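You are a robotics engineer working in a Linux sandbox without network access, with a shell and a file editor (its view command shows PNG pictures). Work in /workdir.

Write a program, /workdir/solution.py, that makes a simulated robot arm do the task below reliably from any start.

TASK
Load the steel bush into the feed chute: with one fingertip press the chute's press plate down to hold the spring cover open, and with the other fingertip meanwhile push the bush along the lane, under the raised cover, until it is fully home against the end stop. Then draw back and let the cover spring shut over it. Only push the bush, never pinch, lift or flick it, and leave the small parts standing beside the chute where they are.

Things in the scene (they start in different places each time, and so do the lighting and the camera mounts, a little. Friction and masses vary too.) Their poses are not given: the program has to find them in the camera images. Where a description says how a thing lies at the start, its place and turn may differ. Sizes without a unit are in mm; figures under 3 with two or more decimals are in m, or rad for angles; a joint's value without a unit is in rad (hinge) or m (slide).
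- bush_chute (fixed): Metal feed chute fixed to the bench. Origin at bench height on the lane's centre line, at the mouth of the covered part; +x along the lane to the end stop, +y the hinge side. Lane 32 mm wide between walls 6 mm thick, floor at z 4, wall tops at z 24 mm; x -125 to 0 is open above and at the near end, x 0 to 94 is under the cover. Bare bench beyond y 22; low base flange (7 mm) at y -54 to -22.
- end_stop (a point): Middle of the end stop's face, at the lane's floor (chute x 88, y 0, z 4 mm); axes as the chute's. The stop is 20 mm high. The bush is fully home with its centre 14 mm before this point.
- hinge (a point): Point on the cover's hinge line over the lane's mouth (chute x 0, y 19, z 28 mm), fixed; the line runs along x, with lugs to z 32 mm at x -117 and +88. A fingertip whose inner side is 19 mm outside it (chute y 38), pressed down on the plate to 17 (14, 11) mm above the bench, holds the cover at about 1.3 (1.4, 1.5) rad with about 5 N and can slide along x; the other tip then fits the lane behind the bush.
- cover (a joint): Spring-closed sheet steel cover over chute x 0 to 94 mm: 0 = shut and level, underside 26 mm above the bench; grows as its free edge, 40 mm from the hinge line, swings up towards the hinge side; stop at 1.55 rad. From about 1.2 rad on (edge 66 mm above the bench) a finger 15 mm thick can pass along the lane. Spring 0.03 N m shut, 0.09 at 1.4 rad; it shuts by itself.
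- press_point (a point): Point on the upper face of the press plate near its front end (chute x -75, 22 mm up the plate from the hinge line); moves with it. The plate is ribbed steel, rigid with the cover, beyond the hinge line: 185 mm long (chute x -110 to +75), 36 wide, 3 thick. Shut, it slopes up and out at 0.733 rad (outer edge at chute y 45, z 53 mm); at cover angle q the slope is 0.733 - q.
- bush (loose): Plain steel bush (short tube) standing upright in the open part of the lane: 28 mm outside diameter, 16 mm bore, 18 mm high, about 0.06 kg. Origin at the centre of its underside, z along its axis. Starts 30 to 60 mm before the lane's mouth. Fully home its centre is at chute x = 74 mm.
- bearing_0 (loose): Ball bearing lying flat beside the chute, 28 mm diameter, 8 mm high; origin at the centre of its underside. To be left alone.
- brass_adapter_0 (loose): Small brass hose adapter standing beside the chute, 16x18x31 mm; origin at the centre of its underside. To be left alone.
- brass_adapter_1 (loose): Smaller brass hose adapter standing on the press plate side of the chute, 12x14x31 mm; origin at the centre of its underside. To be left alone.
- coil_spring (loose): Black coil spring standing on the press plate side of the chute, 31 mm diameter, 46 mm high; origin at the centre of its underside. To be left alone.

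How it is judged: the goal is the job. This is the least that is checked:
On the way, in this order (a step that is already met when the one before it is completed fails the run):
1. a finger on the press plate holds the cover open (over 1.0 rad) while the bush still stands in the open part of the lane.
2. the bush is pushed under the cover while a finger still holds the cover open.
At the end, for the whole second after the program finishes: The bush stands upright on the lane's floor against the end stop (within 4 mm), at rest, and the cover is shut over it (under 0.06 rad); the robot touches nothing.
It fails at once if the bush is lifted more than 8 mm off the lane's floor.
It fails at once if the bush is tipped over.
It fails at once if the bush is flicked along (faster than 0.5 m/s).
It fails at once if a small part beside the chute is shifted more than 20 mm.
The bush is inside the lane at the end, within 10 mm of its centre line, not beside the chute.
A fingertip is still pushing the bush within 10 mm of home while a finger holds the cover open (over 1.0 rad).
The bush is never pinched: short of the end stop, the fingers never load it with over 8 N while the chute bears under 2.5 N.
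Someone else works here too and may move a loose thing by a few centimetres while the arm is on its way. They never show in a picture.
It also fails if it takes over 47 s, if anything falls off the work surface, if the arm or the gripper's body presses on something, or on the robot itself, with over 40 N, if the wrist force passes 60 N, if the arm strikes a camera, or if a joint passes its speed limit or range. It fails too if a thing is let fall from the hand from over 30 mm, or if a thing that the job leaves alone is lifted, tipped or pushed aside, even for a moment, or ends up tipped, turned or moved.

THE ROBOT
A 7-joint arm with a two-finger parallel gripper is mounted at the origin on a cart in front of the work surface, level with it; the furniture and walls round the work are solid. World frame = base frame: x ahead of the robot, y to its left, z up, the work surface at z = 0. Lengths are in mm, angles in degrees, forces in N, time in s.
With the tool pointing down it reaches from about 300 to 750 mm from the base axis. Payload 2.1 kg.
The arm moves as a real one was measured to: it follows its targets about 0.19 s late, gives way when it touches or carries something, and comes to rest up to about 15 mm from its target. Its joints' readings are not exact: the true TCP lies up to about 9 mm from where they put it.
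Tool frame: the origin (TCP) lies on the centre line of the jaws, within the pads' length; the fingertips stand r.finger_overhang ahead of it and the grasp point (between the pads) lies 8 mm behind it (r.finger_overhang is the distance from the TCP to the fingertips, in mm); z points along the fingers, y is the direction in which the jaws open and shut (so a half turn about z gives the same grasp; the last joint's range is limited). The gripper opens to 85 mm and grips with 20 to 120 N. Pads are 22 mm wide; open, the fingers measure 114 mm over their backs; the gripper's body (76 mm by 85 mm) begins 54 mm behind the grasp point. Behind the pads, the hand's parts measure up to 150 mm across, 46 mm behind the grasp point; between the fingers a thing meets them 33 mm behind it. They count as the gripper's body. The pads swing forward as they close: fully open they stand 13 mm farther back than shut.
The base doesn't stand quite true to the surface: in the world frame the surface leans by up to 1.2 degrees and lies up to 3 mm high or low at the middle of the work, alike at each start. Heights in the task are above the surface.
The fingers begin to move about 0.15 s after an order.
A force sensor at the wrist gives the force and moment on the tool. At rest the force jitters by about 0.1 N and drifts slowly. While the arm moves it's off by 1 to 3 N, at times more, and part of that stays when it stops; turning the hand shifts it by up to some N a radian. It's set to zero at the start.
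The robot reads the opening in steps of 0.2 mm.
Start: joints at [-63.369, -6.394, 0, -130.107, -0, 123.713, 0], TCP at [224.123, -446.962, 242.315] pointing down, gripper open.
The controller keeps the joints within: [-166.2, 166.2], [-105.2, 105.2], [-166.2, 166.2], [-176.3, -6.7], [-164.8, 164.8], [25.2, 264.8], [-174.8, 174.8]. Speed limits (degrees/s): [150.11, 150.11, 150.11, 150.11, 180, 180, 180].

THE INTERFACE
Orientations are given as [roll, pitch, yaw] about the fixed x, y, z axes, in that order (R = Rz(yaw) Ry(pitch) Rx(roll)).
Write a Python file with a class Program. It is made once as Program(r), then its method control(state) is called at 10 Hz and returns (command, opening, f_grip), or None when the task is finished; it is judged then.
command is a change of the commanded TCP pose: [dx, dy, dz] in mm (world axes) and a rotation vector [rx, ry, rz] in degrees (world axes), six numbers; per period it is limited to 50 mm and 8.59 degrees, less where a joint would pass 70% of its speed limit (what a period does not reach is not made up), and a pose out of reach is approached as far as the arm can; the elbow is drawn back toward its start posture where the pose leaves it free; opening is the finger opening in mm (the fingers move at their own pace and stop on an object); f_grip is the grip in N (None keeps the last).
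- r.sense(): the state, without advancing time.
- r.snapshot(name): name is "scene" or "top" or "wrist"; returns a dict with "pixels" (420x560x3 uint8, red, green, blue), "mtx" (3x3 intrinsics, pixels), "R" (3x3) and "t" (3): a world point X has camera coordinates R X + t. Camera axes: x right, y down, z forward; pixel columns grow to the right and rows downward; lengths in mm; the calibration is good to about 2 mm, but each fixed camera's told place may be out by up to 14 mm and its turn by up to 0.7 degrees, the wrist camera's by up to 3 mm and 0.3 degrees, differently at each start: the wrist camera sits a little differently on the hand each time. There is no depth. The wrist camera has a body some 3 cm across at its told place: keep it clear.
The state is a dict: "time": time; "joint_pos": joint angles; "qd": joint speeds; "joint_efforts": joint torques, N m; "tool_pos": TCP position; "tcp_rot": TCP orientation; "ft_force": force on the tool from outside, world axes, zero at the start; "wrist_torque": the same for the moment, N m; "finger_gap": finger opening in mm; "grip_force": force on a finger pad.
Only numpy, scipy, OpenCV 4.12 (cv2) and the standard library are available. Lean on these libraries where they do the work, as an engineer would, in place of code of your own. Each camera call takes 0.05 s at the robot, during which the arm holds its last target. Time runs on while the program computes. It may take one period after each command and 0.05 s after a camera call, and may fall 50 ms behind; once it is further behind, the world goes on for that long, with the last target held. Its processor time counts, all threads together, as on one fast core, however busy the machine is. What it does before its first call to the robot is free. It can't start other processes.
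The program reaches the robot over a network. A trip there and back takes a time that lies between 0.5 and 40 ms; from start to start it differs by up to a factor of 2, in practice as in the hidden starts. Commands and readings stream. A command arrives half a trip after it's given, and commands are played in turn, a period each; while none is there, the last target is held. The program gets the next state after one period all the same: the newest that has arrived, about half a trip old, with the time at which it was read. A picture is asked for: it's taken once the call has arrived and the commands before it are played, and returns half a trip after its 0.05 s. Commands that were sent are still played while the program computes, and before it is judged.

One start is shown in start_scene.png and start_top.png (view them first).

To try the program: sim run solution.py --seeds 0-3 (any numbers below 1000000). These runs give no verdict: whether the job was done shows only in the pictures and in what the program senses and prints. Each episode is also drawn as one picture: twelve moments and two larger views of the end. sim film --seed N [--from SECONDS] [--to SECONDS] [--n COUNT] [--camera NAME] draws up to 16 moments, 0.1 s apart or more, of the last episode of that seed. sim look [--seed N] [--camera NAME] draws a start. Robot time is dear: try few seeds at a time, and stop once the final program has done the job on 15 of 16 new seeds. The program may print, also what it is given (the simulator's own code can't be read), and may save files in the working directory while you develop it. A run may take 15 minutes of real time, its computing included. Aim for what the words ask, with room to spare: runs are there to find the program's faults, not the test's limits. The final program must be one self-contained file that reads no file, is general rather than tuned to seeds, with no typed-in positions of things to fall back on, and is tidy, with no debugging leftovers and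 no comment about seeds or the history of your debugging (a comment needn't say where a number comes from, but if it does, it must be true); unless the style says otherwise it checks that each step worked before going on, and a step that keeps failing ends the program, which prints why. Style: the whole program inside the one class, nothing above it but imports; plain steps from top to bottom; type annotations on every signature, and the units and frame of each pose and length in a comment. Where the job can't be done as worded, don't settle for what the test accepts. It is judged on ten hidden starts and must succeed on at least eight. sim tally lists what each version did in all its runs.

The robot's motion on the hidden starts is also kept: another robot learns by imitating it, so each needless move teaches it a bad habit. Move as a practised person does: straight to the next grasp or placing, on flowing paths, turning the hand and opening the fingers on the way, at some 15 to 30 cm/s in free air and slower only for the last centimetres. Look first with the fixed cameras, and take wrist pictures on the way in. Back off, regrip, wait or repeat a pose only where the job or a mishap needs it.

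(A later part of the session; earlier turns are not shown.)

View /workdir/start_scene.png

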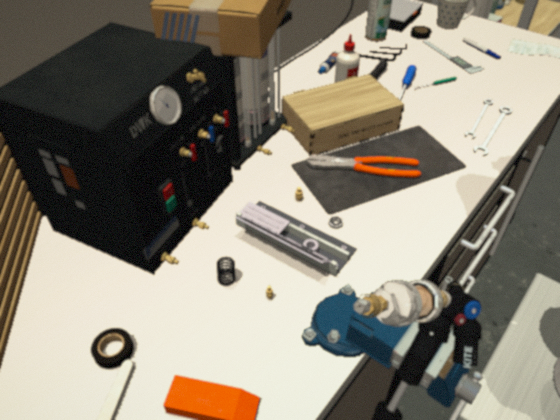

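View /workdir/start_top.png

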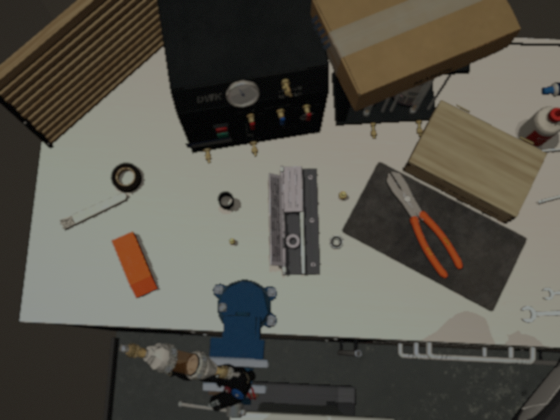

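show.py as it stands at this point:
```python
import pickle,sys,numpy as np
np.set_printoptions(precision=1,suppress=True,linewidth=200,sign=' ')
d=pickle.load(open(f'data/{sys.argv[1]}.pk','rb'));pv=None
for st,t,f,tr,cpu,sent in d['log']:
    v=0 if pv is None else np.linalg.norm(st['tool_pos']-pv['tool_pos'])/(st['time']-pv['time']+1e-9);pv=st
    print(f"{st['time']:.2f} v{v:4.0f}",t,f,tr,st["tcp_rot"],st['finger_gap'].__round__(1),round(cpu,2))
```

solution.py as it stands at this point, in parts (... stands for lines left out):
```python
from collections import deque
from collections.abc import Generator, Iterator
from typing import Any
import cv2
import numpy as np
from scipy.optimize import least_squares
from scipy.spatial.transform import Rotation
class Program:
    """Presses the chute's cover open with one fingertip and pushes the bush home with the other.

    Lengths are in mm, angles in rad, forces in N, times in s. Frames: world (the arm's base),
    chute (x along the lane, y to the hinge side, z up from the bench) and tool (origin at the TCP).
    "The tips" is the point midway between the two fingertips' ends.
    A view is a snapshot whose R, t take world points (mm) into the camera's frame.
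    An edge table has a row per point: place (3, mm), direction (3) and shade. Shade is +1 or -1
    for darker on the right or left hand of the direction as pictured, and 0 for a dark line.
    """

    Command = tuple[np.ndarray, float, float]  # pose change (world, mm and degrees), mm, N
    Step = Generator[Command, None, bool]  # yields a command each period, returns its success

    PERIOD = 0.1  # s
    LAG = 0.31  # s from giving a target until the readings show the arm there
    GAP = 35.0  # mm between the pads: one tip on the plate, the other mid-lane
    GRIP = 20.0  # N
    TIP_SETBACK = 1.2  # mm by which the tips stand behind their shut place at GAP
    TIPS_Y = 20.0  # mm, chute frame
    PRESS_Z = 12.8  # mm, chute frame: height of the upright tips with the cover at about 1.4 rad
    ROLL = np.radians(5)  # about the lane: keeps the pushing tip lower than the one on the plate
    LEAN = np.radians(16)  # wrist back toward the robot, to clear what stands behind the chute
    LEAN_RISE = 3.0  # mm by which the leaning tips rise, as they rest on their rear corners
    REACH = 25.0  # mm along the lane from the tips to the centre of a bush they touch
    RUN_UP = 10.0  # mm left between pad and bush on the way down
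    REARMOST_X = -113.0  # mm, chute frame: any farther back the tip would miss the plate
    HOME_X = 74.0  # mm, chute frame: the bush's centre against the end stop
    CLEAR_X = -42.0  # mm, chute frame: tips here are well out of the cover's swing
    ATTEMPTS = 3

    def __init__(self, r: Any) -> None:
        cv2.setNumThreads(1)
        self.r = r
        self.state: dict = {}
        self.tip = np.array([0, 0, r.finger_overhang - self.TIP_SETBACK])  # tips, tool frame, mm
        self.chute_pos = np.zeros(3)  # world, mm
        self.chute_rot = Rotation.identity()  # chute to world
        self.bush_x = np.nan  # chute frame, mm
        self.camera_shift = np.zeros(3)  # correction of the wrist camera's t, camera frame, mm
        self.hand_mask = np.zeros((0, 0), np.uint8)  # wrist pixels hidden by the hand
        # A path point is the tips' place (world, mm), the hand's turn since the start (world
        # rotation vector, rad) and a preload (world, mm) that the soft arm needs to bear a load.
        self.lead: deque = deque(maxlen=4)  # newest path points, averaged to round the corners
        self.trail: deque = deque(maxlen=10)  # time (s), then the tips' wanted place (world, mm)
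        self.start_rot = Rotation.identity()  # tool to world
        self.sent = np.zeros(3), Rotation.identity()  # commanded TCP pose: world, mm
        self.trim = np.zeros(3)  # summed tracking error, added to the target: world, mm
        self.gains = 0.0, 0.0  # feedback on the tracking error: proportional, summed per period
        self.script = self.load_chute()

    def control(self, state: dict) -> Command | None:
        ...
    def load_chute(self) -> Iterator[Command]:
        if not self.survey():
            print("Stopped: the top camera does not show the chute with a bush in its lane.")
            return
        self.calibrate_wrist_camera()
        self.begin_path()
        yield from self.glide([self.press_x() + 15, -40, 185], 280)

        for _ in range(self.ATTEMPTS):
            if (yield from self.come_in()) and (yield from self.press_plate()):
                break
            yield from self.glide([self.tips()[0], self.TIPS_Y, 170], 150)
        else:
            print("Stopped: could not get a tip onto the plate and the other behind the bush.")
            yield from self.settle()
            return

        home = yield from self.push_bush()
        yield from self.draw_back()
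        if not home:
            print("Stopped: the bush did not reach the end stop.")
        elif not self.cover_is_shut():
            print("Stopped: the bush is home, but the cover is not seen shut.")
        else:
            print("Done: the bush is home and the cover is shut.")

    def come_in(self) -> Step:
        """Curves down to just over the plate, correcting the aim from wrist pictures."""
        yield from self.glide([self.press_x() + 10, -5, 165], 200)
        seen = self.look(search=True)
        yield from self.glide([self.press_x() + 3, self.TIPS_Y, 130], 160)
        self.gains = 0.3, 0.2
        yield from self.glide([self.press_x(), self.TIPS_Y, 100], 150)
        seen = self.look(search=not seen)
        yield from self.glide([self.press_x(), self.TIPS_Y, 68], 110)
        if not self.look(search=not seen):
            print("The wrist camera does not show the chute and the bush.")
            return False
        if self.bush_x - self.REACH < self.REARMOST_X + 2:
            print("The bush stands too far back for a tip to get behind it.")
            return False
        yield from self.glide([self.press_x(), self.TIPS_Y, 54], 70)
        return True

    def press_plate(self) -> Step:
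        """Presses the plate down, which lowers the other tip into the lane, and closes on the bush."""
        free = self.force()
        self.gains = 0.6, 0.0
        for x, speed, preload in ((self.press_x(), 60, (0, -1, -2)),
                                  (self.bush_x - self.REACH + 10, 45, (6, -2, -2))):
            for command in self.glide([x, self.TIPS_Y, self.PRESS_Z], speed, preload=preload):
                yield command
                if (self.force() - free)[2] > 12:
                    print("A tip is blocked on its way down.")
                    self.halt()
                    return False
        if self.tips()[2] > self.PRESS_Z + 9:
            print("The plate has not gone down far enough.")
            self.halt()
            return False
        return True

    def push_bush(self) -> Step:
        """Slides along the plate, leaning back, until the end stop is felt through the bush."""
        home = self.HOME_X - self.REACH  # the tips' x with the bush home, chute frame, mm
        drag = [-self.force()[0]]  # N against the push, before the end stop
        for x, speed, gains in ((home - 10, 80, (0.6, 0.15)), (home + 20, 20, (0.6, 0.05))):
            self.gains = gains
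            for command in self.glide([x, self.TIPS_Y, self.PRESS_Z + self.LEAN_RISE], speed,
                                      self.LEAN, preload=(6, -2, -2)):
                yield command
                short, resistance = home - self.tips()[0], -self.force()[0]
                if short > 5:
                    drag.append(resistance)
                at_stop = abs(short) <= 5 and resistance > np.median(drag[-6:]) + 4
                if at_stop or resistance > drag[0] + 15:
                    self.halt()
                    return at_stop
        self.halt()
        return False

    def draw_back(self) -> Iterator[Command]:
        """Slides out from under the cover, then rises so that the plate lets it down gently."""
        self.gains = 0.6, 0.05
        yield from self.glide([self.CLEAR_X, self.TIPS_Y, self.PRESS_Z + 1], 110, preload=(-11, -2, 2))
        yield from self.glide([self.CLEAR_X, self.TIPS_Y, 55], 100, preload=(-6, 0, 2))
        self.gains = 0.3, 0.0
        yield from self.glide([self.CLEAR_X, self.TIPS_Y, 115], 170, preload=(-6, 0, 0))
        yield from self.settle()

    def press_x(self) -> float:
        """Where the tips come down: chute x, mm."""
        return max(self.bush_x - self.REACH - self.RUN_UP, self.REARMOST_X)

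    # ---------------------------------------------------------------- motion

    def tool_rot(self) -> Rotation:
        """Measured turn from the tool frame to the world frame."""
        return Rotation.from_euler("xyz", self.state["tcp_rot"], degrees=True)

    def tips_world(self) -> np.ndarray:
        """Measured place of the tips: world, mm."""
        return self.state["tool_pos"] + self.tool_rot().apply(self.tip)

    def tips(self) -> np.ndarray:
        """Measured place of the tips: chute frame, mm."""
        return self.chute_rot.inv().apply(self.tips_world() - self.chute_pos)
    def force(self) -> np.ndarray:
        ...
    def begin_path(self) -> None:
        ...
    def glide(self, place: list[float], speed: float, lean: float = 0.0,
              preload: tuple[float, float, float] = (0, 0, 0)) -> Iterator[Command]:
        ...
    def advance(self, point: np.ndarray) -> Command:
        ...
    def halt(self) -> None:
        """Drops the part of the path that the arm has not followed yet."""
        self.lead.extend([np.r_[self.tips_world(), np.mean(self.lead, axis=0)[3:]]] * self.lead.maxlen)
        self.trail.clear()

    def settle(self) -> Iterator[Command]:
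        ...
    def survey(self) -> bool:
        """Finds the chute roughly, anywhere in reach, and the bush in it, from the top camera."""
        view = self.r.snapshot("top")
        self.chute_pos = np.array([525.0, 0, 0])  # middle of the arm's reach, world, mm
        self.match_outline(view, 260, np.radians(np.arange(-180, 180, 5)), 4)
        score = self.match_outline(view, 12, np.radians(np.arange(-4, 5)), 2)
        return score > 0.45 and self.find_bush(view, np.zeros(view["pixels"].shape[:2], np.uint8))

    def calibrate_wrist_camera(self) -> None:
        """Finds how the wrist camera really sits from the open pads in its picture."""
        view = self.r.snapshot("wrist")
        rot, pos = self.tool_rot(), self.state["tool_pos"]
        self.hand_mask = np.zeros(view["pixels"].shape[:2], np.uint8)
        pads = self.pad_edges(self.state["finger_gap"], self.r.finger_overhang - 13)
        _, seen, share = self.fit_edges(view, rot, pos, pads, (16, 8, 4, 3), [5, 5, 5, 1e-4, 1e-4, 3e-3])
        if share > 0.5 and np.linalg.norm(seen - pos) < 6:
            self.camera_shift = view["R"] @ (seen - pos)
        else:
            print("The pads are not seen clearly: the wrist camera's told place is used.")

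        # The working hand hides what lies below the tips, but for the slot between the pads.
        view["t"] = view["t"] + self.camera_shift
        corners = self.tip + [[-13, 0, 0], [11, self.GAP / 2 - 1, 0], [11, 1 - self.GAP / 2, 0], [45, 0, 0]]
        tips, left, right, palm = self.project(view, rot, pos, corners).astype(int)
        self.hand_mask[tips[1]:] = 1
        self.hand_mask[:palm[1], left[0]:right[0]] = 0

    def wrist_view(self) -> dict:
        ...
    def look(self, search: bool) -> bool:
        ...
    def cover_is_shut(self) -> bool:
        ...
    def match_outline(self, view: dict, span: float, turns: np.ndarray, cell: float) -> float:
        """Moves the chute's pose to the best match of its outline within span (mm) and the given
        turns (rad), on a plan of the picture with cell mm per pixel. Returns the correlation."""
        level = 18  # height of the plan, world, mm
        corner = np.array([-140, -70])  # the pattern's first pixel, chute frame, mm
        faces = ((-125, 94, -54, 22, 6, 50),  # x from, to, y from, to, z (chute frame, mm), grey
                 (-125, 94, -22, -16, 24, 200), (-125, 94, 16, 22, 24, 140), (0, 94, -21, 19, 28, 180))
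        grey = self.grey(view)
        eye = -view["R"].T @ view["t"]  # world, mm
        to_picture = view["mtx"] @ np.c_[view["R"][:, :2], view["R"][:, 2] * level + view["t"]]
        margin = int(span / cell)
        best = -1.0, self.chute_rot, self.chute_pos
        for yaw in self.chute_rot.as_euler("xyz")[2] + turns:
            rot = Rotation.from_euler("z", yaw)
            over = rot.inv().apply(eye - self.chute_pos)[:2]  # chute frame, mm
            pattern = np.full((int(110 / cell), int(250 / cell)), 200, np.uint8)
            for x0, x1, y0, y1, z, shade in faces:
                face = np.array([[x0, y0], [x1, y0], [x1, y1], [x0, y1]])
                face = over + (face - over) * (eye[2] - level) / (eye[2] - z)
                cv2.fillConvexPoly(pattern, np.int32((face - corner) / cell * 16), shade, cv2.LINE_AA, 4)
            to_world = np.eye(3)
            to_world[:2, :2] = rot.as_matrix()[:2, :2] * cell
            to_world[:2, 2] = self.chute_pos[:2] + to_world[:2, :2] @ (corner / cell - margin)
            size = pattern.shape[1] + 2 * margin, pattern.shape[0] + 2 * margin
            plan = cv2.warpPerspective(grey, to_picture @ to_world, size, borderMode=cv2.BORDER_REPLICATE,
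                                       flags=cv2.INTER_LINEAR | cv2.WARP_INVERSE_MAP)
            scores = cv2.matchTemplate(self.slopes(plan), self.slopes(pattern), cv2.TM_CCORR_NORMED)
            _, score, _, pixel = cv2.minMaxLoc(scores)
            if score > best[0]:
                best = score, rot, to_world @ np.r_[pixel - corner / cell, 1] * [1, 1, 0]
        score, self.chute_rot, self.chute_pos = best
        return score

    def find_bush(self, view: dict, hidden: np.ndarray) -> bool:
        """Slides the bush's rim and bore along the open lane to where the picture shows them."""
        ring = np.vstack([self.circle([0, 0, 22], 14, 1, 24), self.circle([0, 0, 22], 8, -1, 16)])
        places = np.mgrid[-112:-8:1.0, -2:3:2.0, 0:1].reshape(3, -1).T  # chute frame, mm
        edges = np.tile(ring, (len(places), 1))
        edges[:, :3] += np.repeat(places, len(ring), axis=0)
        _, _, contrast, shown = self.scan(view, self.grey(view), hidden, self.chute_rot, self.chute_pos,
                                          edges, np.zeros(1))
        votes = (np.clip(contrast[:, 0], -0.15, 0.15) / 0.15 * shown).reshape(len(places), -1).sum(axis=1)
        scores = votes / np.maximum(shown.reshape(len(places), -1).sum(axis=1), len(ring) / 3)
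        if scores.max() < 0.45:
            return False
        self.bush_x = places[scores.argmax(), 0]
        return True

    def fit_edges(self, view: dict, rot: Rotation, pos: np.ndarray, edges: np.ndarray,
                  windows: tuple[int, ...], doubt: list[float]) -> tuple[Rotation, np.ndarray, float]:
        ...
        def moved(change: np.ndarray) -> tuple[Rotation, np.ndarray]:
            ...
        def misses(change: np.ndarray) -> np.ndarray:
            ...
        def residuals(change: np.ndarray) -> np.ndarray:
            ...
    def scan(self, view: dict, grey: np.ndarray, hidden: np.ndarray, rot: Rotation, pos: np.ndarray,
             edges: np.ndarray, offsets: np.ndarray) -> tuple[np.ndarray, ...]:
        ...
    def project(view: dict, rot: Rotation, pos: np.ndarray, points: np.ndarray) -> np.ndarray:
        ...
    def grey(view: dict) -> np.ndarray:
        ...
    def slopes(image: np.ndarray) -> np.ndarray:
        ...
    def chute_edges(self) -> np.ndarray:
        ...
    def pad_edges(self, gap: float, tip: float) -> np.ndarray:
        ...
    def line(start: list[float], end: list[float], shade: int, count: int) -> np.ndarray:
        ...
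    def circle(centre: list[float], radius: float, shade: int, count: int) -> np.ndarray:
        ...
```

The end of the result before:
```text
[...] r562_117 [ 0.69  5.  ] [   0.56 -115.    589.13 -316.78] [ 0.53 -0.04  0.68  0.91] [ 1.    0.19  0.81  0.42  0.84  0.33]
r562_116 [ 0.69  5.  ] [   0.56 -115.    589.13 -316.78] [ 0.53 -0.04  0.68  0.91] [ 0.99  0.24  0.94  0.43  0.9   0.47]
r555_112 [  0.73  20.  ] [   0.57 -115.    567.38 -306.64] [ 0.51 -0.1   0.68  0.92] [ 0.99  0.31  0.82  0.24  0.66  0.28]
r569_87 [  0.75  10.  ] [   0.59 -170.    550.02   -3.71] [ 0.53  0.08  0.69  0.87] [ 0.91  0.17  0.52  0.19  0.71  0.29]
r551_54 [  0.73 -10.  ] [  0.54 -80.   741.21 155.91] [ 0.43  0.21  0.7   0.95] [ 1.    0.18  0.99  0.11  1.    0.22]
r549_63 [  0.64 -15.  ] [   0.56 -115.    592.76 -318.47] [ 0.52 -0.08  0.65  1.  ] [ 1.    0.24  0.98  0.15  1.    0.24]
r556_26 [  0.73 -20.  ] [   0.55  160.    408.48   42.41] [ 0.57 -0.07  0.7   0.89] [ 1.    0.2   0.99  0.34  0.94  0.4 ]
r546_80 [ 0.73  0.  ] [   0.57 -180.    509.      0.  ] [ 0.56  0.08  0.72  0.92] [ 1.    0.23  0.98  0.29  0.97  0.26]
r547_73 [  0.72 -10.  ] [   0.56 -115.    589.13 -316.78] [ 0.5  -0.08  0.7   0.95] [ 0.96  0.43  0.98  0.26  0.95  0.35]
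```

```bash
cd /workdir; python3 - <<'E'
s=open('solution.py').read()
def rep(a,b):
    global s
    assert a in s,a
    s=s.replace(a,b)
rep("REARMOST_X = -113.0","REARMOST_X = -115.0")
rep("""        self.bush_x = np.nan""","""        self.located = False  # whether the last wrist picture confirmed the chute's pose
        self.bush_x = np.nan""")
a=s.index("        yield from self.glide([self.press_x() + 15");b=s.index("    def press_plate")
s=s[:a]+'''        yield from self.glide([self.press_x() + 15, -40, 185], 280)

        for _ in range(self.ATTEMPTS):
            if (yield from self.come_in()) and (yield from self.press_plate()):
                break
            yield from self.glide([self.tips()[0], self.TIPS_Y, 170], 150)
        else:
            yield from self.settle()
            print("Stopped: could not get one tip onto the plate and the other behind the bush.")
            return

        home = yield from self.push_bush()
        for _ in range(self.ATTEMPTS - 1):
            if home:
                break
            yield from self.slide(self.tips()[0] - 20, 60, forward=False)
            home = yield from self.push_bush()

        yield from self.draw_back()
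        if not home:
            print("Stopped: the bush did not reach the end stop.")
        elif not self.cover_is_shut():
            print("Stopped: the bush is home, but the cover is not seen shut.")
        else:
            print("Done: the bush is home and the cover is shut.")

    def come_in(self) -> Step:
        """Curves down to just over the plate, correcting the aim from three wrist pictures."""
        yield from self.glide([self.press_x() + 10, -5, 165], 200)
        self.look()
        yield from self.glide([self.press_x() + 3, self.TIPS_Y, 130], 160)
        self.gains = 0.3, 0.2
        yield from self.glide([self.press_x(), self.TIPS_Y, 100], 150)
        self.look()
        yield from self.glide([self.press_x(), self.TIPS_Y, 68], 120)
        if not self.look():
            print("The wrist camera does not show the chute and the bush.")
            return False
        if self.bush_x - self.REACH < self.REARMOST_X + 1:
            print("The bush stands too far back for a tip to get behind it.")
            return False
        yield from self.glide([self.press_x(), self.TIPS_Y, 54], 70)
        return True

'''+s[b:]
a=s.index("    def push_bush");b=s.index("    def press_x")
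s=s[:a]+'''    def push_bush(self) -> Step:
        """Pushes the bush along until the end stop is felt through it, where the stop should be."""
        home = self.HOME_X - self.REACH  # the tips' x with the bush home, chute frame, mm
        drag = []  # N against the push, before the end stop
        for x, speed, gains in ((home - 10, 80, (0.6, 0.15)), (home + 20, 20, (0.6, 0.05))):
            self.gains = gains
            for command in self.slide(x, speed, forward=True):
                yield command
                short, resistance = home - self.tips()[0], -self.force()[0]
                if short > 5 or not drag:
                    drag.append(resistance)
                if abs(short) <= 5 and resistance > max(np.median(drag[-6:]), 2) + 4:
                    self.halt()
                    return True
                if resistance > 18:
                    print(f"The push is blocked {short:.0f} mm before home.")
                    self.halt()
                    return False
        print("The end stop was not felt.")
        self.halt()
        return False

    def draw_back(self) -> Iterator[Command]:
        """Slides out from under the cover, then rises so that the plate lets it down gently."""
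        self.gains = 0.6, 0.05
        yield from self.slide(self.CLEAR_X, 100, forward=False)
        yield from self.glide([self.CLEAR_X, self.TIPS_Y, 55], 100, preload=(-6, 0, 2))
        self.gains = 0.3, 0.0
        yield from self.glide([self.CLEAR_X, self.TIPS_Y, 115], 170, preload=(-6, 0, 0))
        yield from self.settle()

    def slide(self, x: float, speed: float, forward: bool) -> Iterator[Command]:
        """Slides along the pressed plate to chute x (mm) at speed (mm/s). The farther in, the more
        the hand leans back. Backward the arm tends to sink, so it is held a little higher."""
        share = np.interp(x, [self.CLEAR_X, self.HOME_X - self.REACH - 10], [0, 1])
        z = self.PRESS_Z + share * self.LEAN_RISE + (0 if forward else 2)
        preload = (6, -2, -2) if forward else (-11, -3, 2)
        yield from self.glide([x, self.TIPS_Y, z], speed, share * self.LEAN, preload)

'''+s[b:]
rep('''        """Drops the part of the path that the arm has not followed yet."""
        self.lead.extend([np.r_[self.tips_world(), np.mean(self.lead, axis=0)[3:]]] * self.lead.maxlen)''','''        """Drops the preload and the part of the path that the arm has not followed yet."""
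        turn = np.mean(self.lead, axis=0)[3:6]
        self.lead.extend([np.r_[self.tips_world(), turn, 0, 0, 0]] * self.lead.maxlen)''')
a=s.index("        self.chute_pos = np.array([525.0");b=s.index("    def calibrate_wrist")
s=s[:a]+'''        no_hand = np.zeros(view["pixels"].shape[:2], np.uint8)
        mid_reach = np.array([525.0, 0, 0])  # world, mm
        candidates = self.match_outline(view, Rotation.identity(), mid_reach, 260, range(-180, 180, 5), 4)
        for rot, pos in candidates[:20]:
            self.chute_rot, self.chute_pos = self.match_outline(view, rot, pos, 12, range(-4, 5), 2)[0]
            if self.find_bush(view, no_hand, 0.6):
                return True
        return False

'''+s[b:]
a=s.index("    def look(");b=s.index("        level = 18")
s=s[:a]+'''    def look(self) -> bool:
        """Updates the chute's pose and the bush's place from a wrist picture."""
        view = self.wrist_view()
        rot, pos, windows = self.chute_rot, self.chute_pos, (7, 3)
        if not self.located:
            (rot, pos), windows = self.match_outline(view, rot, pos, 40, range(-2, 3, 2), 2)[0], (10, 5, 3)
        rot, pos, share = self.fit_edges(view, rot, pos, self.chute_edges(), windows, self.CHUTE_DOUBT)
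        self.located = share > 0.6
        if self.located:
            self.chute_rot, self.chute_pos = rot, pos
        return self.located and self.find_bush(view, self.hand_mask, 0.4)

    def cover_is_shut(self) -> bool:
        """The chute's edges, the plate's ribs among them, only fit with the cover shut."""
        _, _, share = self.fit_edges(self.wrist_view(), self.chute_rot, self.chute_pos,
                                     self.chute_edges(), (7, 3), self.CHUTE_DOUBT)
        return share > 0.7

    def match_outline(self, view: dict, near_rot: Rotation, near_pos: np.ndarray, span: float,
                      turns: range, cell: float) -> list[tuple[Rotation, np.ndarray]]:
        """Matches the chute's outline within span (mm) of a pose (world, mm), on a plan of the picture
        with cell mm per pixel. Returns a pose for each of the turns (degrees), the best first."""
'''+s[b:]
rep("""        best = -1.0, self.chute_rot, self.chute_pos
        for yaw in self.chute_rot.as_euler("xyz")[2] + turns:""","""        scores, poses = [], []
        for yaw in near_rot.as_euler("xyz")[2] + np.radians(turns):""")
rep("apply(eye - self.chute_pos)[:2]  # chute frame, mm","apply(eye - near_pos)[:2]  # the camera's place, chute frame, mm")
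rep("self.chute_pos[:2] + to_world","near_pos[:2] + to_world")
a=s.index("            scores = cv2.matchT");b=s.index("        ring = np")
s=s[:a]+'''            match = cv2.matchTemplate(self.slopes(plan), self.slopes(pattern), cv2.TM_CCORR_NORMED)
            _, score, _, pixel = cv2.minMaxLoc(match)
            scores.append(score)
            poses.append((rot, to_world @ np.r_[pixel - corner / cell, 1] * [1, 1, 0]))
        return [poses[i] for i in np.argsort(scores)[::-1]]

    def find_bush(self, view: dict, hidden: np.ndarray, needed: float) -> bool:
        """Slides the bush's rim and bore along the open lane to where the picture shows them.
        needed is the share of them that must be seen; hidden marks the pixels to leave out."""
'''+s[b:]
rep("if scores.max() < 0.45:","if scores.max() < needed:")
rep("    ATTEMPTS = 3\n","    CHUTE_DOUBT = [5, 5, 5, 0.004, 0.004, 0.02]  # how far a picture may move the chute: mm, rad\n    ATTEMPTS = 3\n")
rep("""        _, seen, share = self.fit_edges(view, rot, pos, pads, (16, 8, 4, 3), [5, 5, 5, 1e-4, 1e-4, 3e-3])""","""        doubt = [5, 5, 5, 1e-4, 1e-4, 3e-3]  # tool axes: mm, rad
        _, seen, share = self.fit_edges(view, rot, pos, pads, (16, 8, 4, 3), doubt)""")
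rep("""rot, pos = self.tool_rot(), self.state["tool_pos"]
""","""rot, pos = self.tool_rot(), self.state["tool_pos"]  # TCP, world, mm
""")
rep("""        corners = self.tip + [[-13, 0, 0], [11, self.GAP / 2 - 1, 0], [11, 1 - self.GAP / 2, 0], [45, 0, 0]]
""","""        slot = self.GAP / 2 - 1
        corners = self.tip + [[-13, 0, 0], [11, slot, 0], [11, -slot, 0], [45, 0, 0]]  # tool frame, mm
""")
rep("""    An edge table has""","""    Paths are given to glide as the tips' place (chute frame, mm) and a speed (mm/s).
    An edge table has""")
open('solution.py','w').write(s)
E
sed -i 's/DEV=True/DEV=False/' wrap.txt
# fault injection: bush believed 28 mm too far ahead on the first descent; a phantom block mid-push
cat > inj.txt <<'E'

P2=Program
class Program(P2):
    lied=0; blk=0
    def look(s):
        o=super().look()
        if s.lied<3: s.bush_x+=28
        s.lied+=1
        return o
    def force(s):
        f=super().force()
        if s.lied>3 and not s.blk and s.tips()[0]>0 and s.tips()[2]<25: 
            s.blk=1; f=f-[20,0,0]
        return f
E
cat solution.py wrap.txt inj.txt | sed 's/s.tips(),s.force(),s.trim/s.tips(),Base.force(s),s.trim/' > dev.py; sim run dev.py --seeds 8; python3 show.py $(basename $(ls -t data/r* | head -1) .pk) | tail -n +30 | cut -c1-62
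```

```text
seed 8: ran (14.74 s, 0.07 s of it while the program computed)
  peaks (forces smoothed over 0.04 s; joint_speed as a share of its limit): {'wrist_N': 16.1, 'joint_speed': 0.17}
  printed:
      bush True -34.0
    t0.0 fit [ 224.3 -447.8  242.6] [-1.80e+02  1.00e-01 -6.35e+01] 1.0 tips [-468. -490.  231.]
    t2.6 fit [561.3 140.   -1.5] [ 0.  -0.1 13.3] 0.97 tips [-92. -65. 190.]
      bush True -35.0
    t3.1 fit [562.1 141.4  -3.5] [ 0.  -0.1 13.4] 0.99 tips [-57.   9. 148.]
      bush True -34.0
    t3.5 fit [561.9 141.8  -4.1] [ 0.  -0.2 13.4] 0.99 tips [-46.  19. 110.]
      bush True -34.0
    A tip is blocked on its way down.
    t4.6 halt [-40.5  20.7  25.9] [-6.2  0.6 23.9]
    t5.7 fit [562.3 141.   -2.9] [-0.  -0.3 13.4] 1.0 tips [-32.  18. 131.]
      bush True -31.0
    t6.3 fit [561.8 140.7  -3.8] [-0.1 -0.3 13.4] 1.0 tips [-42.   6. 145.]
      bush True -31.0
    t6.6 fit [561.6 141.6  -3.5] [-0.1 -0.4 13.4] 0.99 tips [-63.  20. 111.]
      bush True -31.0
    The push is blocked 47 mm before home.
    t9.0 halt [ 1.9 20.  14.3] [-2.   2.6  2.5]
    t11.2 halt [51.1 20.4 15.6] [-7.8  2.1  6.8]
    t13.4 fit [561.8 141.2  -3.2] [-0.1 -0.4 13.4] 1.0 tips [-42.  18. 112.]
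    Done: the bush is home and the cover is shut.
    shift [-0.2  1.5 -1.2]
    r562_142
seed 8 drawn, picture: /workdir/pics/film_19_8.png
1 run
3.13 v 159 [-57.5   8.  150.4] [-0.1  0.2  0.2] [ 3.   0.7  0.
3.28 v 145 [-51.3  18.3 132.2] [ 0.9  1.6 -1.4] [ 4.   0.3  0.
3.38 v 115 [-48.3  20.  121.3] [ 1.5  0.  -0.1] [ 5.   0.2 -0.
3.48 v 117 [-45.8  18.8 110.5] [ 0.7  0.6  0.1] [ 5.8  0.4 -1.
3.63 v 124 [-44.4  17.1  92.1] [ 0.5  0.1  0.6] [ 6.3  0.8 -0.
3.73 v 103 [-43.8  17.2  81.8] [ 0.8 -0.5  0.6] [ 6.3  0.8 -0.
3.83 v  90 [-43.   18.   72.9] [ 2.  -0.7 -0.1] [ 6.3  0.8 -0.
3.93 v  82 [-42.3  19.3  64.8] [ 1.6 -0.7 -0.7] [ 6.3  0.8 -0.
4.03 v  77 [-41.9  20.2  57.2] [ 0.9  0.9  0.5] [ 6.3  0.8 -0.
4.13 v  69 [-41.9  20.3  50.2] [ 0.6  0.   1. ] [ 6.3  0.8 -0.
4.23 v  53 [-41.4  19.5  45. ] [ 0.1  0.3  1.6] [ 6.3  0.8 -0.
4.33 v  45 [-41.   19.   40.5] [ 0.9  0.5  1.8] [ 6.3  0.8 -0.
4.43 v  45 [-40.7  19.4  36. ] [ 0.6  0.4  3.1] [ 6.3  0.8 -0.
4.53 v  53 [-40.6  20.6  30.9] [ 0.3  0.7  3.6] [ 6.3  0.8 -0.
4.63 v  51 [-40.5  20.7  25.9] [-6.2  0.6 23.9] [ 6.3  0.8 -0.
4.73 v  25 [-38.   20.4  26.4] [-2.8  0.9  8.2] [ 6.3  0.8 -0.
4.83 v   9 [-37.3  20.6  27. ] [-1.7  0.2  3.2] [ 6.3  0.8 -0.
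4.93 v  18 [-36.5  20.7  28.6] [-1.7  0.6  2.5] [ 6.3  0.8 -0.
5.03 v  43 [-35.4  20.2  32.7] [-0.8 -0.5  0.8] [ 6.3  0.8 -0.
5.13 v  82 [-34.1  18.8  40.7] [-0.  -0.5 -0.8] [ 6.3  0.8 -0.
5.23 v 122 [-32.9  17.4  52.8] [ 1.  -0.  -0.7] [ 6.3  0.8 -0.
5.33 v 153 [-32.   17.4  68.1] [-0.2  0.3 -0.9] [ 6.3  0.8 -0.
5.43 v 168 [-31.4  18.2  84.8] [ 0.7 -1.3 -0.5] [ 6.3  0.8 -0.
5.53 v 164 [-31.3  18.8 101.2] [ 0.3 -0.7 -1.1] [ 6.3  0.8 -0.
5.63 v 153 [-31.6  18.8 116.6] [ 0.5 -0.3  1. ] [ 6.3  0.8 -0.
5.73 v 142 [-32.2  18.6 129.5] [ 0.1  0.6 -0.5] [ 6.3  0.8 -0.
5.88 v 120 [-31.6  14.3 147. ] [ 0.7  0.4  0.4] [ 6.3  0.8 -0.
5.98 v  73 [-31.4  10.3 153.1] [ 1.4 -0.8  0.2] [ 6.3  0.8 -0.
6.08 v  37 [-31.8   6.9 154.7] [ 0.5 -0.6  0.5] [ 5.3  1.   0.
6.18 v  38 [-34.3   5.2 152.4] [ 1.5  0.   1.2] [ 4.3  1.2  0.
6.28 v 102 [-41.1   6.4 146.4] [ 1.  -0.8  0.2] [ 3.3  1.3  1.
6.43 v 140 [-53.5  13.6 131. ] [ 0.3 -0.2 -0.1] [ 2.5  1.5  1.
6.53 v 120 [-59.4  17.7 121.4] [ 0.3 -0.3 -0.2] [ 1.9  1.6  0.
6.63 v 115 [-63.4  18.9 110.5] [ 0.8  1.2  0.5] [ 1.7  1.6 -0.
6.79 v 123 [-67.1  19.2  91.3] [ 0.4  0.5 -0.2] [ 2.1  1.7 -0.
6.89 v 101 [-67.7  18.8  81.3] [ 0.3 -0.1  0.5] [ 2.1  1.7 -0.
6.99 v  89 [-67.3  18.5  72.4] [ 1.6 -0.2  0.4] [ 2.1  1.7 -0.
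7.09 v  83 [-66.9  18.5  64.1] [ 1.   0.3 -0.1] [ 2.1  1.7 -0.
7.19 v  79 [-67.   18.9  56.2] [ 0.7  0.1 -0.1] [ 2.1  1.7 -0.
7.29 v  68 [-67.2  19.2  49.5] [ 1.5 -0.2  0.4] [ 2.1  1.7 -0.
7.39 v  48 [-66.9  19.3  44.7] [ 0.  -0.   1.2] [ 2.1  1.7 -0.
7.49 v  40 [-66.6  19.5  40.7] [ 0.6  0.8  3.6] [ 2.1  1.7 -0.
7.59 v  43 [-66.5  20.2  36.4] [ 0.8  0.9  3.6] [ 2.1  1.7 -0.
7.69 v  53 [-66.4  21.4  31.3] [ 0.6  0.5  3.5] [ 2.1  1.7 -0.
7.79 v  55 [-66.4  21.6  25.7] [ 0.7  1.   4.4] [ 2.1  1.7 -0.
7.89 v  49 [-66.2  20.4  20.9] [-1.3  0.2  4.4] [ 2.1  1.7 -0.
7.99 v  40 [-65.4  18.9  17.4] [-2.6  0.8  4.8] [ 2.5  2.  -1.
8.09 v  41 [-61.9  19.2  15.2] [-2.7  1.9  3.4] [ 2.9  2.2 -1.
8.19 v  65 [-55.7  20.9  14.2] [-3.3  1.   3.3] [ 3.2  2.1 -1.
8.29 v  70 [-48.8  22.4  13.7] [-1.8  1.2  3. ] [ 3.3  1.8 -1.
8.39 v  65 [-42.3  23.   13.5] [-2.2  2.   2.1] [ 3.4  1.3 -1.
8.49 v  69 [-35.2  22.8  13.4] [-2.   2.9  1.8] [ 3.6  0.9 -1.
8.59 v  68 [-28.2  22.4  13.4] [-2.2  2.5  2.8] [ 3.7  0.6 -1.
8.69 v  69 [-21.1  21.8  13.4] [-1.9  2.2  2.3] [ 4.   0.4 -1.
8.79 v  71 [-13.8  21.3  13.6] [-2.5  3.2  2.5] [ 4.3  0.3 -1.
8.89 v  75 [-6.  20.7 13.9] [-1.7  2.5  2. ] [ 4.6  0.2 -1.7] 
8.99 v  77 [  1.9  20.   14.3] [-2.   2.6  2.5] [ 4.4  0.2 -1.
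9.09 v  74 [  9.6  19.7  14.6] [-1.8  2.3  4. ] [ 3.6 -0.1 -1.
9.19 v  12 [ 10.6  19.8  13.8] [ 1.7  0.9  4.2] [ 2.9 -0.4 -1.
9.29 v  20 [  8.8  19.6  13.4] [ 4.4  2.1  3.4] [ 2.1 -0.7 -1.
9.39 v  38 [  4.9  19.9  13.4] [ 4.5  2.5  2.4] [ 1.4 -0.9 -1.
9.49 v  42 [  0.6  20.3  13.6] [ 3.7  3.3  2. ] [ 0.6 -1.2 -1.
9.59 v  30 [-2.3 20.9 14.5] [ 3.8  3.1  2.5] [-0.1 -1.7 -1. ] 
9.69 v  10 [-2.2 21.2 15.4] [ 1.7  3.8  1.4] [-0.9 -2.1 -1. ] 
9.79 v   5 [-1.8 21.4 15.6] [-0.7  3.7  1.7] [-1.5 -2.5 -1. ] 
9.89 v   3 [-1.6 21.4 15.5] [-2.5  2.6  2.1] [-1.  -2.6 -0.9] 
9.99 v  33 [  1.7  20.9  16. ] [-2.6  2.4  2. ] [-0.8 -2.5 -0.
10.09 v  74 [  9.3  20.3  17. ] [-2.6  3.   2.9] [-0.5 -2.4 -1
10.19 v  88 [ 18.3  19.9  17.5] [-2.9  2.5  2.7] [-0.3 -2.3 -1
10.29 v  77 [ 26.1  20.   17.1] [-2.4  3.2  4.7] [-0.  -2.3 -1
10.39 v  58 [ 31.9  20.2  16.1] [-2.1  3.1  3.4] [ 0.2 -2.2 -1
10.49 v  40 [ 35.8  20.2  15.1] [-3.   2.3  2.6] [ 0.5 -2.1 -1
10.59 v  31 [ 38.9  20.3  14.8] [-2.3  2.4  2.6] [ 0.7 -2.1 -1
10.69 v  28 [ 41.7  20.3  15. ] [-2.5  3.1  2.6] [ 0.9 -2.1 -1
10.79 v  26 [ 44.3  20.3  15.3] [-2.3  2.5  2.4] [ 1.1 -2.  -1
10.89 v  24 [ 46.7  20.4  15.6] [-2.6  2.6  2.3] [ 1.3 -2.  -1
10.99 v  22 [ 48.9  20.4  15.7] [-2.4  2.5  2.5] [ 1.4 -2.  -1
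11.09 v  21 [ 51.   20.4  15.8] [-5.7  2.6  3.8] [ 1.5 -2.  -1
11.19 v   2 [ 51.1  20.4  15.6] [-7.8  2.1  6.8] [ 1.4 -2.  -1
11.29 v   0 [ 51.1  20.4  15.6] [-7.9  2.   6.7] [ 1.3 -2.1 -1
11.39 v   8 [ 50.4  20.5  15.3] [ 1.2  1.3  3.6] [ 1.2 -2.1 -1
11.49 v   4 [ 50.1  20.5  15.5] [ 4.5  2.3  2.6] [ 1.1 -2.1 -1
11.59 v  18 [ 48.2  20.5  15.7] [ 5.   2.6  3.1] [ 0.9 -2.2 -1
11.69 v  57 [ 42.5  20.6  15.3] [ 4.4  1.7  2.5] [ 0.7 -2.2 -1
11.79 v 100 [ 32.3  20.8  14.5] [ 4.2  1.7  3.4] [ 0.4 -2.3 -0
11.89 v 116 [ 20.4  21.   14.1] [ 4.1  1.8  3.1] [ 0.2 -2.4 -0
11.99 v 115 [  8.6  21.4  14.3] [ 4.9  2.8  2.3] [ 0.1 -2.5 -0
12.09 v 109 [-2.6 21.6 15. ] [ 4.9  2.6  1.8] [-0.  -2.6 -0.8]
12.19 v 101 [-13.   21.5  15.6] [ 3.5  2.1  2.5] [-0.1 -2.7 -0
12.29 v  85 [-21.7  21.3  16.5] [ 4.1  2.3  3.3] [-0.3 -2.8 -0
12.39 v  64 [-28.   21.3  18.5] [ 4.2  1.6  2.4] [-0.5 -2.9 -1
12.49 v  56 [-32.2  21.5  22.4] [ 4.3  1.6  2. ] [-0.5 -2.9 -1
12.59 v  67 [-35.   21.3  28.5] [ 2.7  0.5  1.3] [-0.5 -2.9 -1
12.69 v  86 [-36.9  19.7  36.7] [ 1.2 -0.1  0.2] [-0.5 -2.9 -1
12.79 v 101 [-38.7  17.6  46.4] [ 1.5 -1.1  0.5] [-0.5 -2.9 -1
12.89 v 115 [-39.9  16.9  57.8] [ 1.6 -0.7 -1. ] [-0.5 -2.9 -1
12.99 v 133 [-40.5  17.3  71.1] [ 0.9 -0.3 -1.2] [-0.5 -2.9 -1
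13.09 v 141 [-40.9  17.6  85.2] [ 1.7 -0.   0.1] [-0.5 -2.9 -1
13.19 v 127 [-41.3  17.8  98. ] [ 0.6 -0.4  0.1] [-0.5 -2.9 -1
13.29 v  92 [-41.7  17.9 107.2] [ 1.2  1.   0.9] [-0.5 -2.9 -1
13.39 v  46 [-41.8  17.8 111.8] [ 0.4  0.2  0.3] [-0.5 -2.9 -1
```

```bash
cd /workdir; python3 - <<'E'
import numpy as np
from scipy.spatial.transform import Rotation as R
q=np.radians([-63.369,-6.394,0,-130.107,0,123.713,0]);T=np.eye(4)
for (a,d,al),t in zip([(0,333,0),(0,0,-1),(0,316,1),(82.5,0,1),(-82.5,384,-1),(0,0,1),(88,107,1)],q):
    A=np.eye(4);A[:3,:3]=R.from_euler('x',al*np.pi/2).as_matrix();A[0,3]=a;B=np.eye(4);B[:3,:3]=R.from_euler('z',t).as_matrix();B[2,3]=d;T=T@A@B
H=T[2,3]-242.3+10;print('flange above tips',H)
def corner(c,yaw,x,lean,roll):
    C=R.from_euler('z',yaw,degrees=True)
    return (C.apply(R.from_euler('xy',[roll,-lean],degrees=True).apply([81,-43,H])+[x,20,15])+[*c,0]).round()
print('hit',corner((556,113),21,23.5,0,0),corner((562,117),7,36.8,0,0))
for l in (14.8,16.7): print(l,corner((562,142),13.4,51,l,5.5),corner((572,140),22,51,l,5.5),corner((572,110),22,51,l,5.5))
E
sed -i 's/LEAN = np.radians(16)/LEAN = np.radians(18)/; s/LEAN_RISE = 3.0/LEAN_RISE = 3.3/' solution.py; sed -n 1,260p solution.py
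```

```text
flange above tips 172.4150379000518
hit [662. 129. 187.] [682. 109. 187.]
14.8 [655. 124. 198.] [667. 136. 198.] [667. 106. 198.]
16.7 [649. 122. 199.] [661. 134. 199.] [661. 104. 199.]
from collections import deque
from collections.abc import Generator, Iterator
from typing import Any

import cv2
import numpy as np
from scipy.optimize import least_squares
from scipy.spatial.transform import Rotation


class Program:
    """Presses the chute's cover open with one fingertip and pushes the bush home with the other.

    Lengths are in mm, angles in rad, forces in N, times in s. Frames: world (the arm's base),
    chute (x along the lane, y to the hinge side, z up from the bench) and tool (origin at the TCP).
    "The tips" is the point midway between the two fingertips' ends.
    A view is a snapshot whose R, t take world points (mm) into the camera's frame.
    Paths are given to glide as the tips' place (chute frame, mm) and a speed (mm/s).
    An edge table has a row per point: place (3, mm), direction (3) and shade. Shade is +1 or -1
    for darker on the right or left hand of the direction as pictured, and 0 for a dark line.
    """

    Command = tuple[np.ndarray, float, float]  # pose change (world, mm and degrees), mm, N
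    Step = Generator[Command, None, bool]  # yields a command each period, returns its success

    PERIOD = 0.1  # s
    LAG = 0.31  # s from giving a target until the readings show the arm there
    GAP = 35.0  # mm between the pads: one tip on the plate, the other mid-lane
    GRIP = 20.0  # N
    TIP_SETBACK = 1.2  # mm by which the tips stand behind their shut place at GAP
    TIPS_Y = 20.0  # mm, chute frame
    PRESS_Z = 12.8  # mm, chute frame: height of the upright tips with the cover at about 1.4 rad
    ROLL = np.radians(5)  # about the lane: keeps the pushing tip lower than the one on the plate
    LEAN = np.radians(18)  # wrist back toward the robot, to clear what stands behind the chute
    LEAN_RISE = 3.3  # mm by which the leaning tips rise, as they rest on their rear corners
    REACH = 25.0  # mm along the lane from the tips to the centre of a bush they touch
    RUN_UP = 10.0  # mm left between pad and bush on the way down
    REARMOST_X = -115.0  # mm, chute frame: any farther back the tip would miss the plate
    HOME_X = 74.0  # mm, chute frame: the bush's centre against the end stop
    CLEAR_X = -42.0  # mm, chute frame: tips here are well out of the cover's swing
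    CHUTE_DOUBT = [5, 5, 5, 0.004, 0.004, 0.02]  # how far a picture may move the chute: mm, rad
    ATTEMPTS = 3

    def __init__(self, r: Any) -> None:
        cv2.setNumThreads(1)
        self.r = r
        self.state: dict = {}
        self.tip = np.array([0, 0, r.finger_overhang - self.TIP_SETBACK])  # tips, tool frame, mm
        self.chute_pos = np.zeros(3)  # world, mm
        self.chute_rot = Rotation.identity()  # chute to world
        self.located = False  # whether the last wrist picture confirmed the chute's pose
        self.bush_x = np.nan  # chute frame, mm
        self.camera_shift = np.zeros(3)  # correction of the wrist camera's t, camera frame, mm
        self.hand_mask = np.zeros((0, 0), np.uint8)  # wrist pixels hidden by the hand
        # A path point is the tips' place (world, mm), the hand's turn since the start (world
        # rotation vector, rad) and a preload (world, mm) that the soft arm needs to bear a load.
        self.lead: deque = deque(maxlen=4)  # newest path points, averaged to round the corners
        self.trail: deque = deque(maxlen=10)  # time (s), then the tips' wanted place (world, mm)
        self.start_rot = Rotation.identity()  # tool to world
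        self.sent = np.zeros(3), Rotation.identity()  # commanded TCP pose: world, mm
        self.trim = np.zeros(3)  # summed tracking error, added to the target: world, mm
        self.gains = 0.0, 0.0  # feedback on the tracking error: proportional, summed per period
        self.script = self.load_chute()

    def control(self, state: dict) -> Command | None:
        self.state = state
        return next(self.script, None)

    # ---------------------------------------------------------------- the job

    def load_chute(self) -> Iterator[Command]:
        if not self.survey():
            print("Stopped: the top camera does not show the chute with a bush in its lane.")
            return
        self.calibrate_wrist_camera()
        self.begin_path()
        yield from self.glide([self.press_x() + 15, -40, 185], 280)

        for _ in range(self.ATTEMPTS):
            if (yield from self.come_in()) and (yield from self.press_plate()):
                break
            yield from self.glide([self.tips()[0], self.TIPS_Y, 170], 150)
        else:
            yield from self.settle()
            print("Stopped: could not get one tip onto the plate and the other behind the bush.")
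            return

        home = yield from self.push_bush()
        for _ in range(self.ATTEMPTS - 1):
            if home:
                break
            yield from self.slide(self.tips()[0] - 20, 60, forward=False)
            home = yield from self.push_bush()

        yield from self.draw_back()
        if not home:
            print("Stopped: the bush did not reach the end stop.")
        elif not self.cover_is_shut():
            print("Stopped: the bush is home, but the cover is not seen shut.")
        else:
            print("Done: the bush is home and the cover is shut.")

    def come_in(self) -> Step:
        """Curves down to just over the plate, correcting the aim from three wrist pictures."""
        yield from self.glide([self.press_x() + 10, -5, 165], 200)
        self.look()
        yield from self.glide([self.press_x() + 3, self.TIPS_Y, 130], 160)
        self.gains = 0.3, 0.2
        yield from self.glide([self.press_x(), self.TIPS_Y, 100], 150)
        self.look()
        yield from self.glide([self.press_x(), self.TIPS_Y, 68], 120)
        if not self.look():
            print("The wrist camera does not show the chute and the bush.")
            return False
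        if self.bush_x - self.REACH < self.REARMOST_X + 1:
            print("The bush stands too far back for a tip to get behind it.")
            return False
        yield from self.glide([self.press_x(), self.TIPS_Y, 54], 70)
        return True

    def press_plate(self) -> Step:
        """Presses the plate down, which lowers the other tip into the lane, and closes on the bush."""
        free = self.force()
        self.gains = 0.6, 0.0
        for x, speed, preload in ((self.press_x(), 60, (0, -1, -2)),
                                  (self.bush_x - self.REACH + 10, 45, (6, -2, -2))):
            for command in self.glide([x, self.TIPS_Y, self.PRESS_Z], speed, preload=preload):
                yield command
                if (self.force() - free)[2] > 12:
                    print("A tip is blocked on its way down.")
                    self.halt()
                    return False
        if self.tips()[2] > self.PRESS_Z + 9:
            print("The plate has not gone down far enough.")
            self.halt()
            return False
        return True

    def push_bush(self) -> Step:
        """Pushes the bush along until the end stop is felt through it, where the stop should be."""
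        home = self.HOME_X - self.REACH  # the tips' x with the bush home, chute frame, mm
        drag = []  # N against the push, before the end stop
        for x, speed, gains in ((home - 10, 80, (0.6, 0.15)), (home + 20, 20, (0.6, 0.05))):
            self.gains = gains
            for command in self.slide(x, speed, forward=True):
                yield command
                short, resistance = home - self.tips()[0], -self.force()[0]
                if short > 5 or not drag:
                    drag.append(resistance)
                if abs(short) <= 5 and resistance > max(np.median(drag[-6:]), 2) + 4:
                    self.halt()
                    return True
                if resistance > 18:
                    print(f"The push is blocked {short:.0f} mm before home.")
                    self.halt()
                    return False
        print("The end stop was not felt.")
        self.halt()
        return False

    def draw_back(self) -> Iterator[Command]:
        """Slides out from under the cover, then rises so that the plate lets it down gently."""
        self.gains = 0.6, 0.05
        yield from self.slide(self.CLEAR_X, 100, forward=False)
        yield from self.glide([self.CLEAR_X, self.TIPS_Y, 55], 100, preload=(-6, 0, 2))
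        self.gains = 0.3, 0.0
        yield from self.glide([self.CLEAR_X, self.TIPS_Y, 115], 170, preload=(-6, 0, 0))
        yield from self.settle()

    def slide(self, x: float, speed: float, forward: bool) -> Iterator[Command]:
        """Slides along the pressed plate to chute x (mm) at speed (mm/s). The farther in, the more
        the hand leans back. Backward the arm tends to sink, so it is held a little higher."""
        share = np.interp(x, [self.CLEAR_X, self.HOME_X - self.REACH - 10], [0, 1])
        z = self.PRESS_Z + share * self.LEAN_RISE + (0 if forward else 2)
        preload = (6, -2, -2) if forward else (-11, -3, 2)
        yield from self.glide([x, self.TIPS_Y, z], speed, share * self.LEAN, preload)

    def press_x(self) -> float:
        """Where the tips come down: chute x, mm."""
        return max(self.bush_x - self.REACH - self.RUN_UP, self.REARMOST_X)

    # ---------------------------------------------------------------- motion

    def tool_rot(self) -> Rotation:
        """Measured turn from the tool frame to the world frame."""
        return Rotation.from_euler("xyz", self.state["tcp_rot"], degrees=True)

    def tips_world(self) -> np.ndarray:
        """Measured place of the tips: world, mm."""
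        return self.state["tool_pos"] + self.tool_rot().apply(self.tip)

    def tips(self) -> np.ndarray:
        """Measured place of the tips: chute frame, mm."""
        return self.chute_rot.inv().apply(self.tips_world() - self.chute_pos)

    def force(self) -> np.ndarray:
        """Force on the tool: chute axes, N."""
        return self.chute_rot.inv().apply(self.state["ft_force"])

    def begin_path(self) -> None:
        self.start_rot = self.tool_rot()
        self.sent = self.state["tool_pos"], self.start_rot
        self.lead.extend([np.r_[self.tips_world(), np.zeros(6)]] * self.lead.maxlen)

    def glide(self, place: list[float], speed: float, lean: float = 0.0,
              preload: tuple[float, float, float] = (0, 0, 0)) -> Iterator[Command]:
        """Leads the tips to a place (chute frame, mm) at speed (mm/s) under a preload (chute axes,
        mm), turning the hand square to the lane and leaning it back (rad) on the way.
        The arm trails the lead, so it flows on into the next glide."""
        yaw = self.chute_rot.as_euler("xyz")[2]
        turn = Rotation.from_euler("xyz", [np.pi + self.ROLL, -lean, yaw]) * self.start_rot.inv()
        start = self.lead[-1][:6]
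        goal = np.r_[self.chute_pos + self.chute_rot.apply(place), turn.as_rotvec()]
        periods = max(1, round(np.linalg.norm((goal - start)[:3]) / speed / self.PERIOD))
        for pose in np.linspace(start, goal, periods + 1)[1:]:
            yield self.advance(np.r_[pose, self.chute_rot.apply(preload)])

    def advance(self, point: np.ndarray) -> Command:
        """Adds a path point (see __init__) and returns this period's command."""
        self.lead.append(point)
        place, turn, preload = np.mean(self.lead, axis=0).reshape(3, 3)
        self.trail.append(np.r_[self.state["time"], place])
        times, *axes = np.transpose(self.trail)
        due = [np.interp(self.state["time"] - self.LAG, times, axis) for axis in axes]
        error = np.clip(due - self.tips_world(), -5, 5)  # world, mm
        self.trim = np.clip(self.trim + self.gains[1] * error, -12, 12)
        rot = Rotation.from_rotvec(turn) * self.start_rot
        pos = place + preload + self.trim + self.gains[0] * error - rot.apply(self.tip)
        command = np.r_[pos - self.sent[0], (rot * self.sent[1].inv()).as_rotvec(degrees=True)]
        self.sent = pos, rot
        return command, self.GAP, self.GRIP

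    def halt(self) -> None:
        """Drops the preload and the part of the path that the arm has not followed yet."""
        turn = np.mean(self.lead, axis=0)[3:6]
        self.lead.extend([np.r_[self.tips_world(), turn, 0, 0, 0]] * self.lead.maxlen)
        self.trail.clear()

    def settle(self) -> Iterator[Command]:
        """Lets the arm catch up with the end of the path."""
        for _ in range(self.lead.maxlen + 1):
            yield self.advance(self.lead[-1])

    # ---------------------------------------------------------------- looking

    def survey(self) -> bool:
        """Finds the chute roughly, anywhere in reach, and the bush in it, from the top camera."""
        view = self.r.snapshot("top")
        no_hand = np.zeros(view["pixels"].shape[:2], np.uint8)
        mid_reach = np.array([525.0, 0, 0])  # world, mm
        candidates = self.match_outline(view, Rotation.identity(), mid_reach, 260, range(-180, 180, 5), 4)
        for rot, pos in candidates[:20]:
            self.chute_rot, self.chute_pos = self.match_outline(view, rot, pos, 12, range(-4, 5), 2)[0]
            if self.find_bush(view, no_hand, 0.6):
                return True
        return False

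    def calibrate_wrist_camera(self) -> None:
        """Finds how the wrist camera really sits from the open pads in its picture."""
        view = self.r.snapshot("wrist")
```

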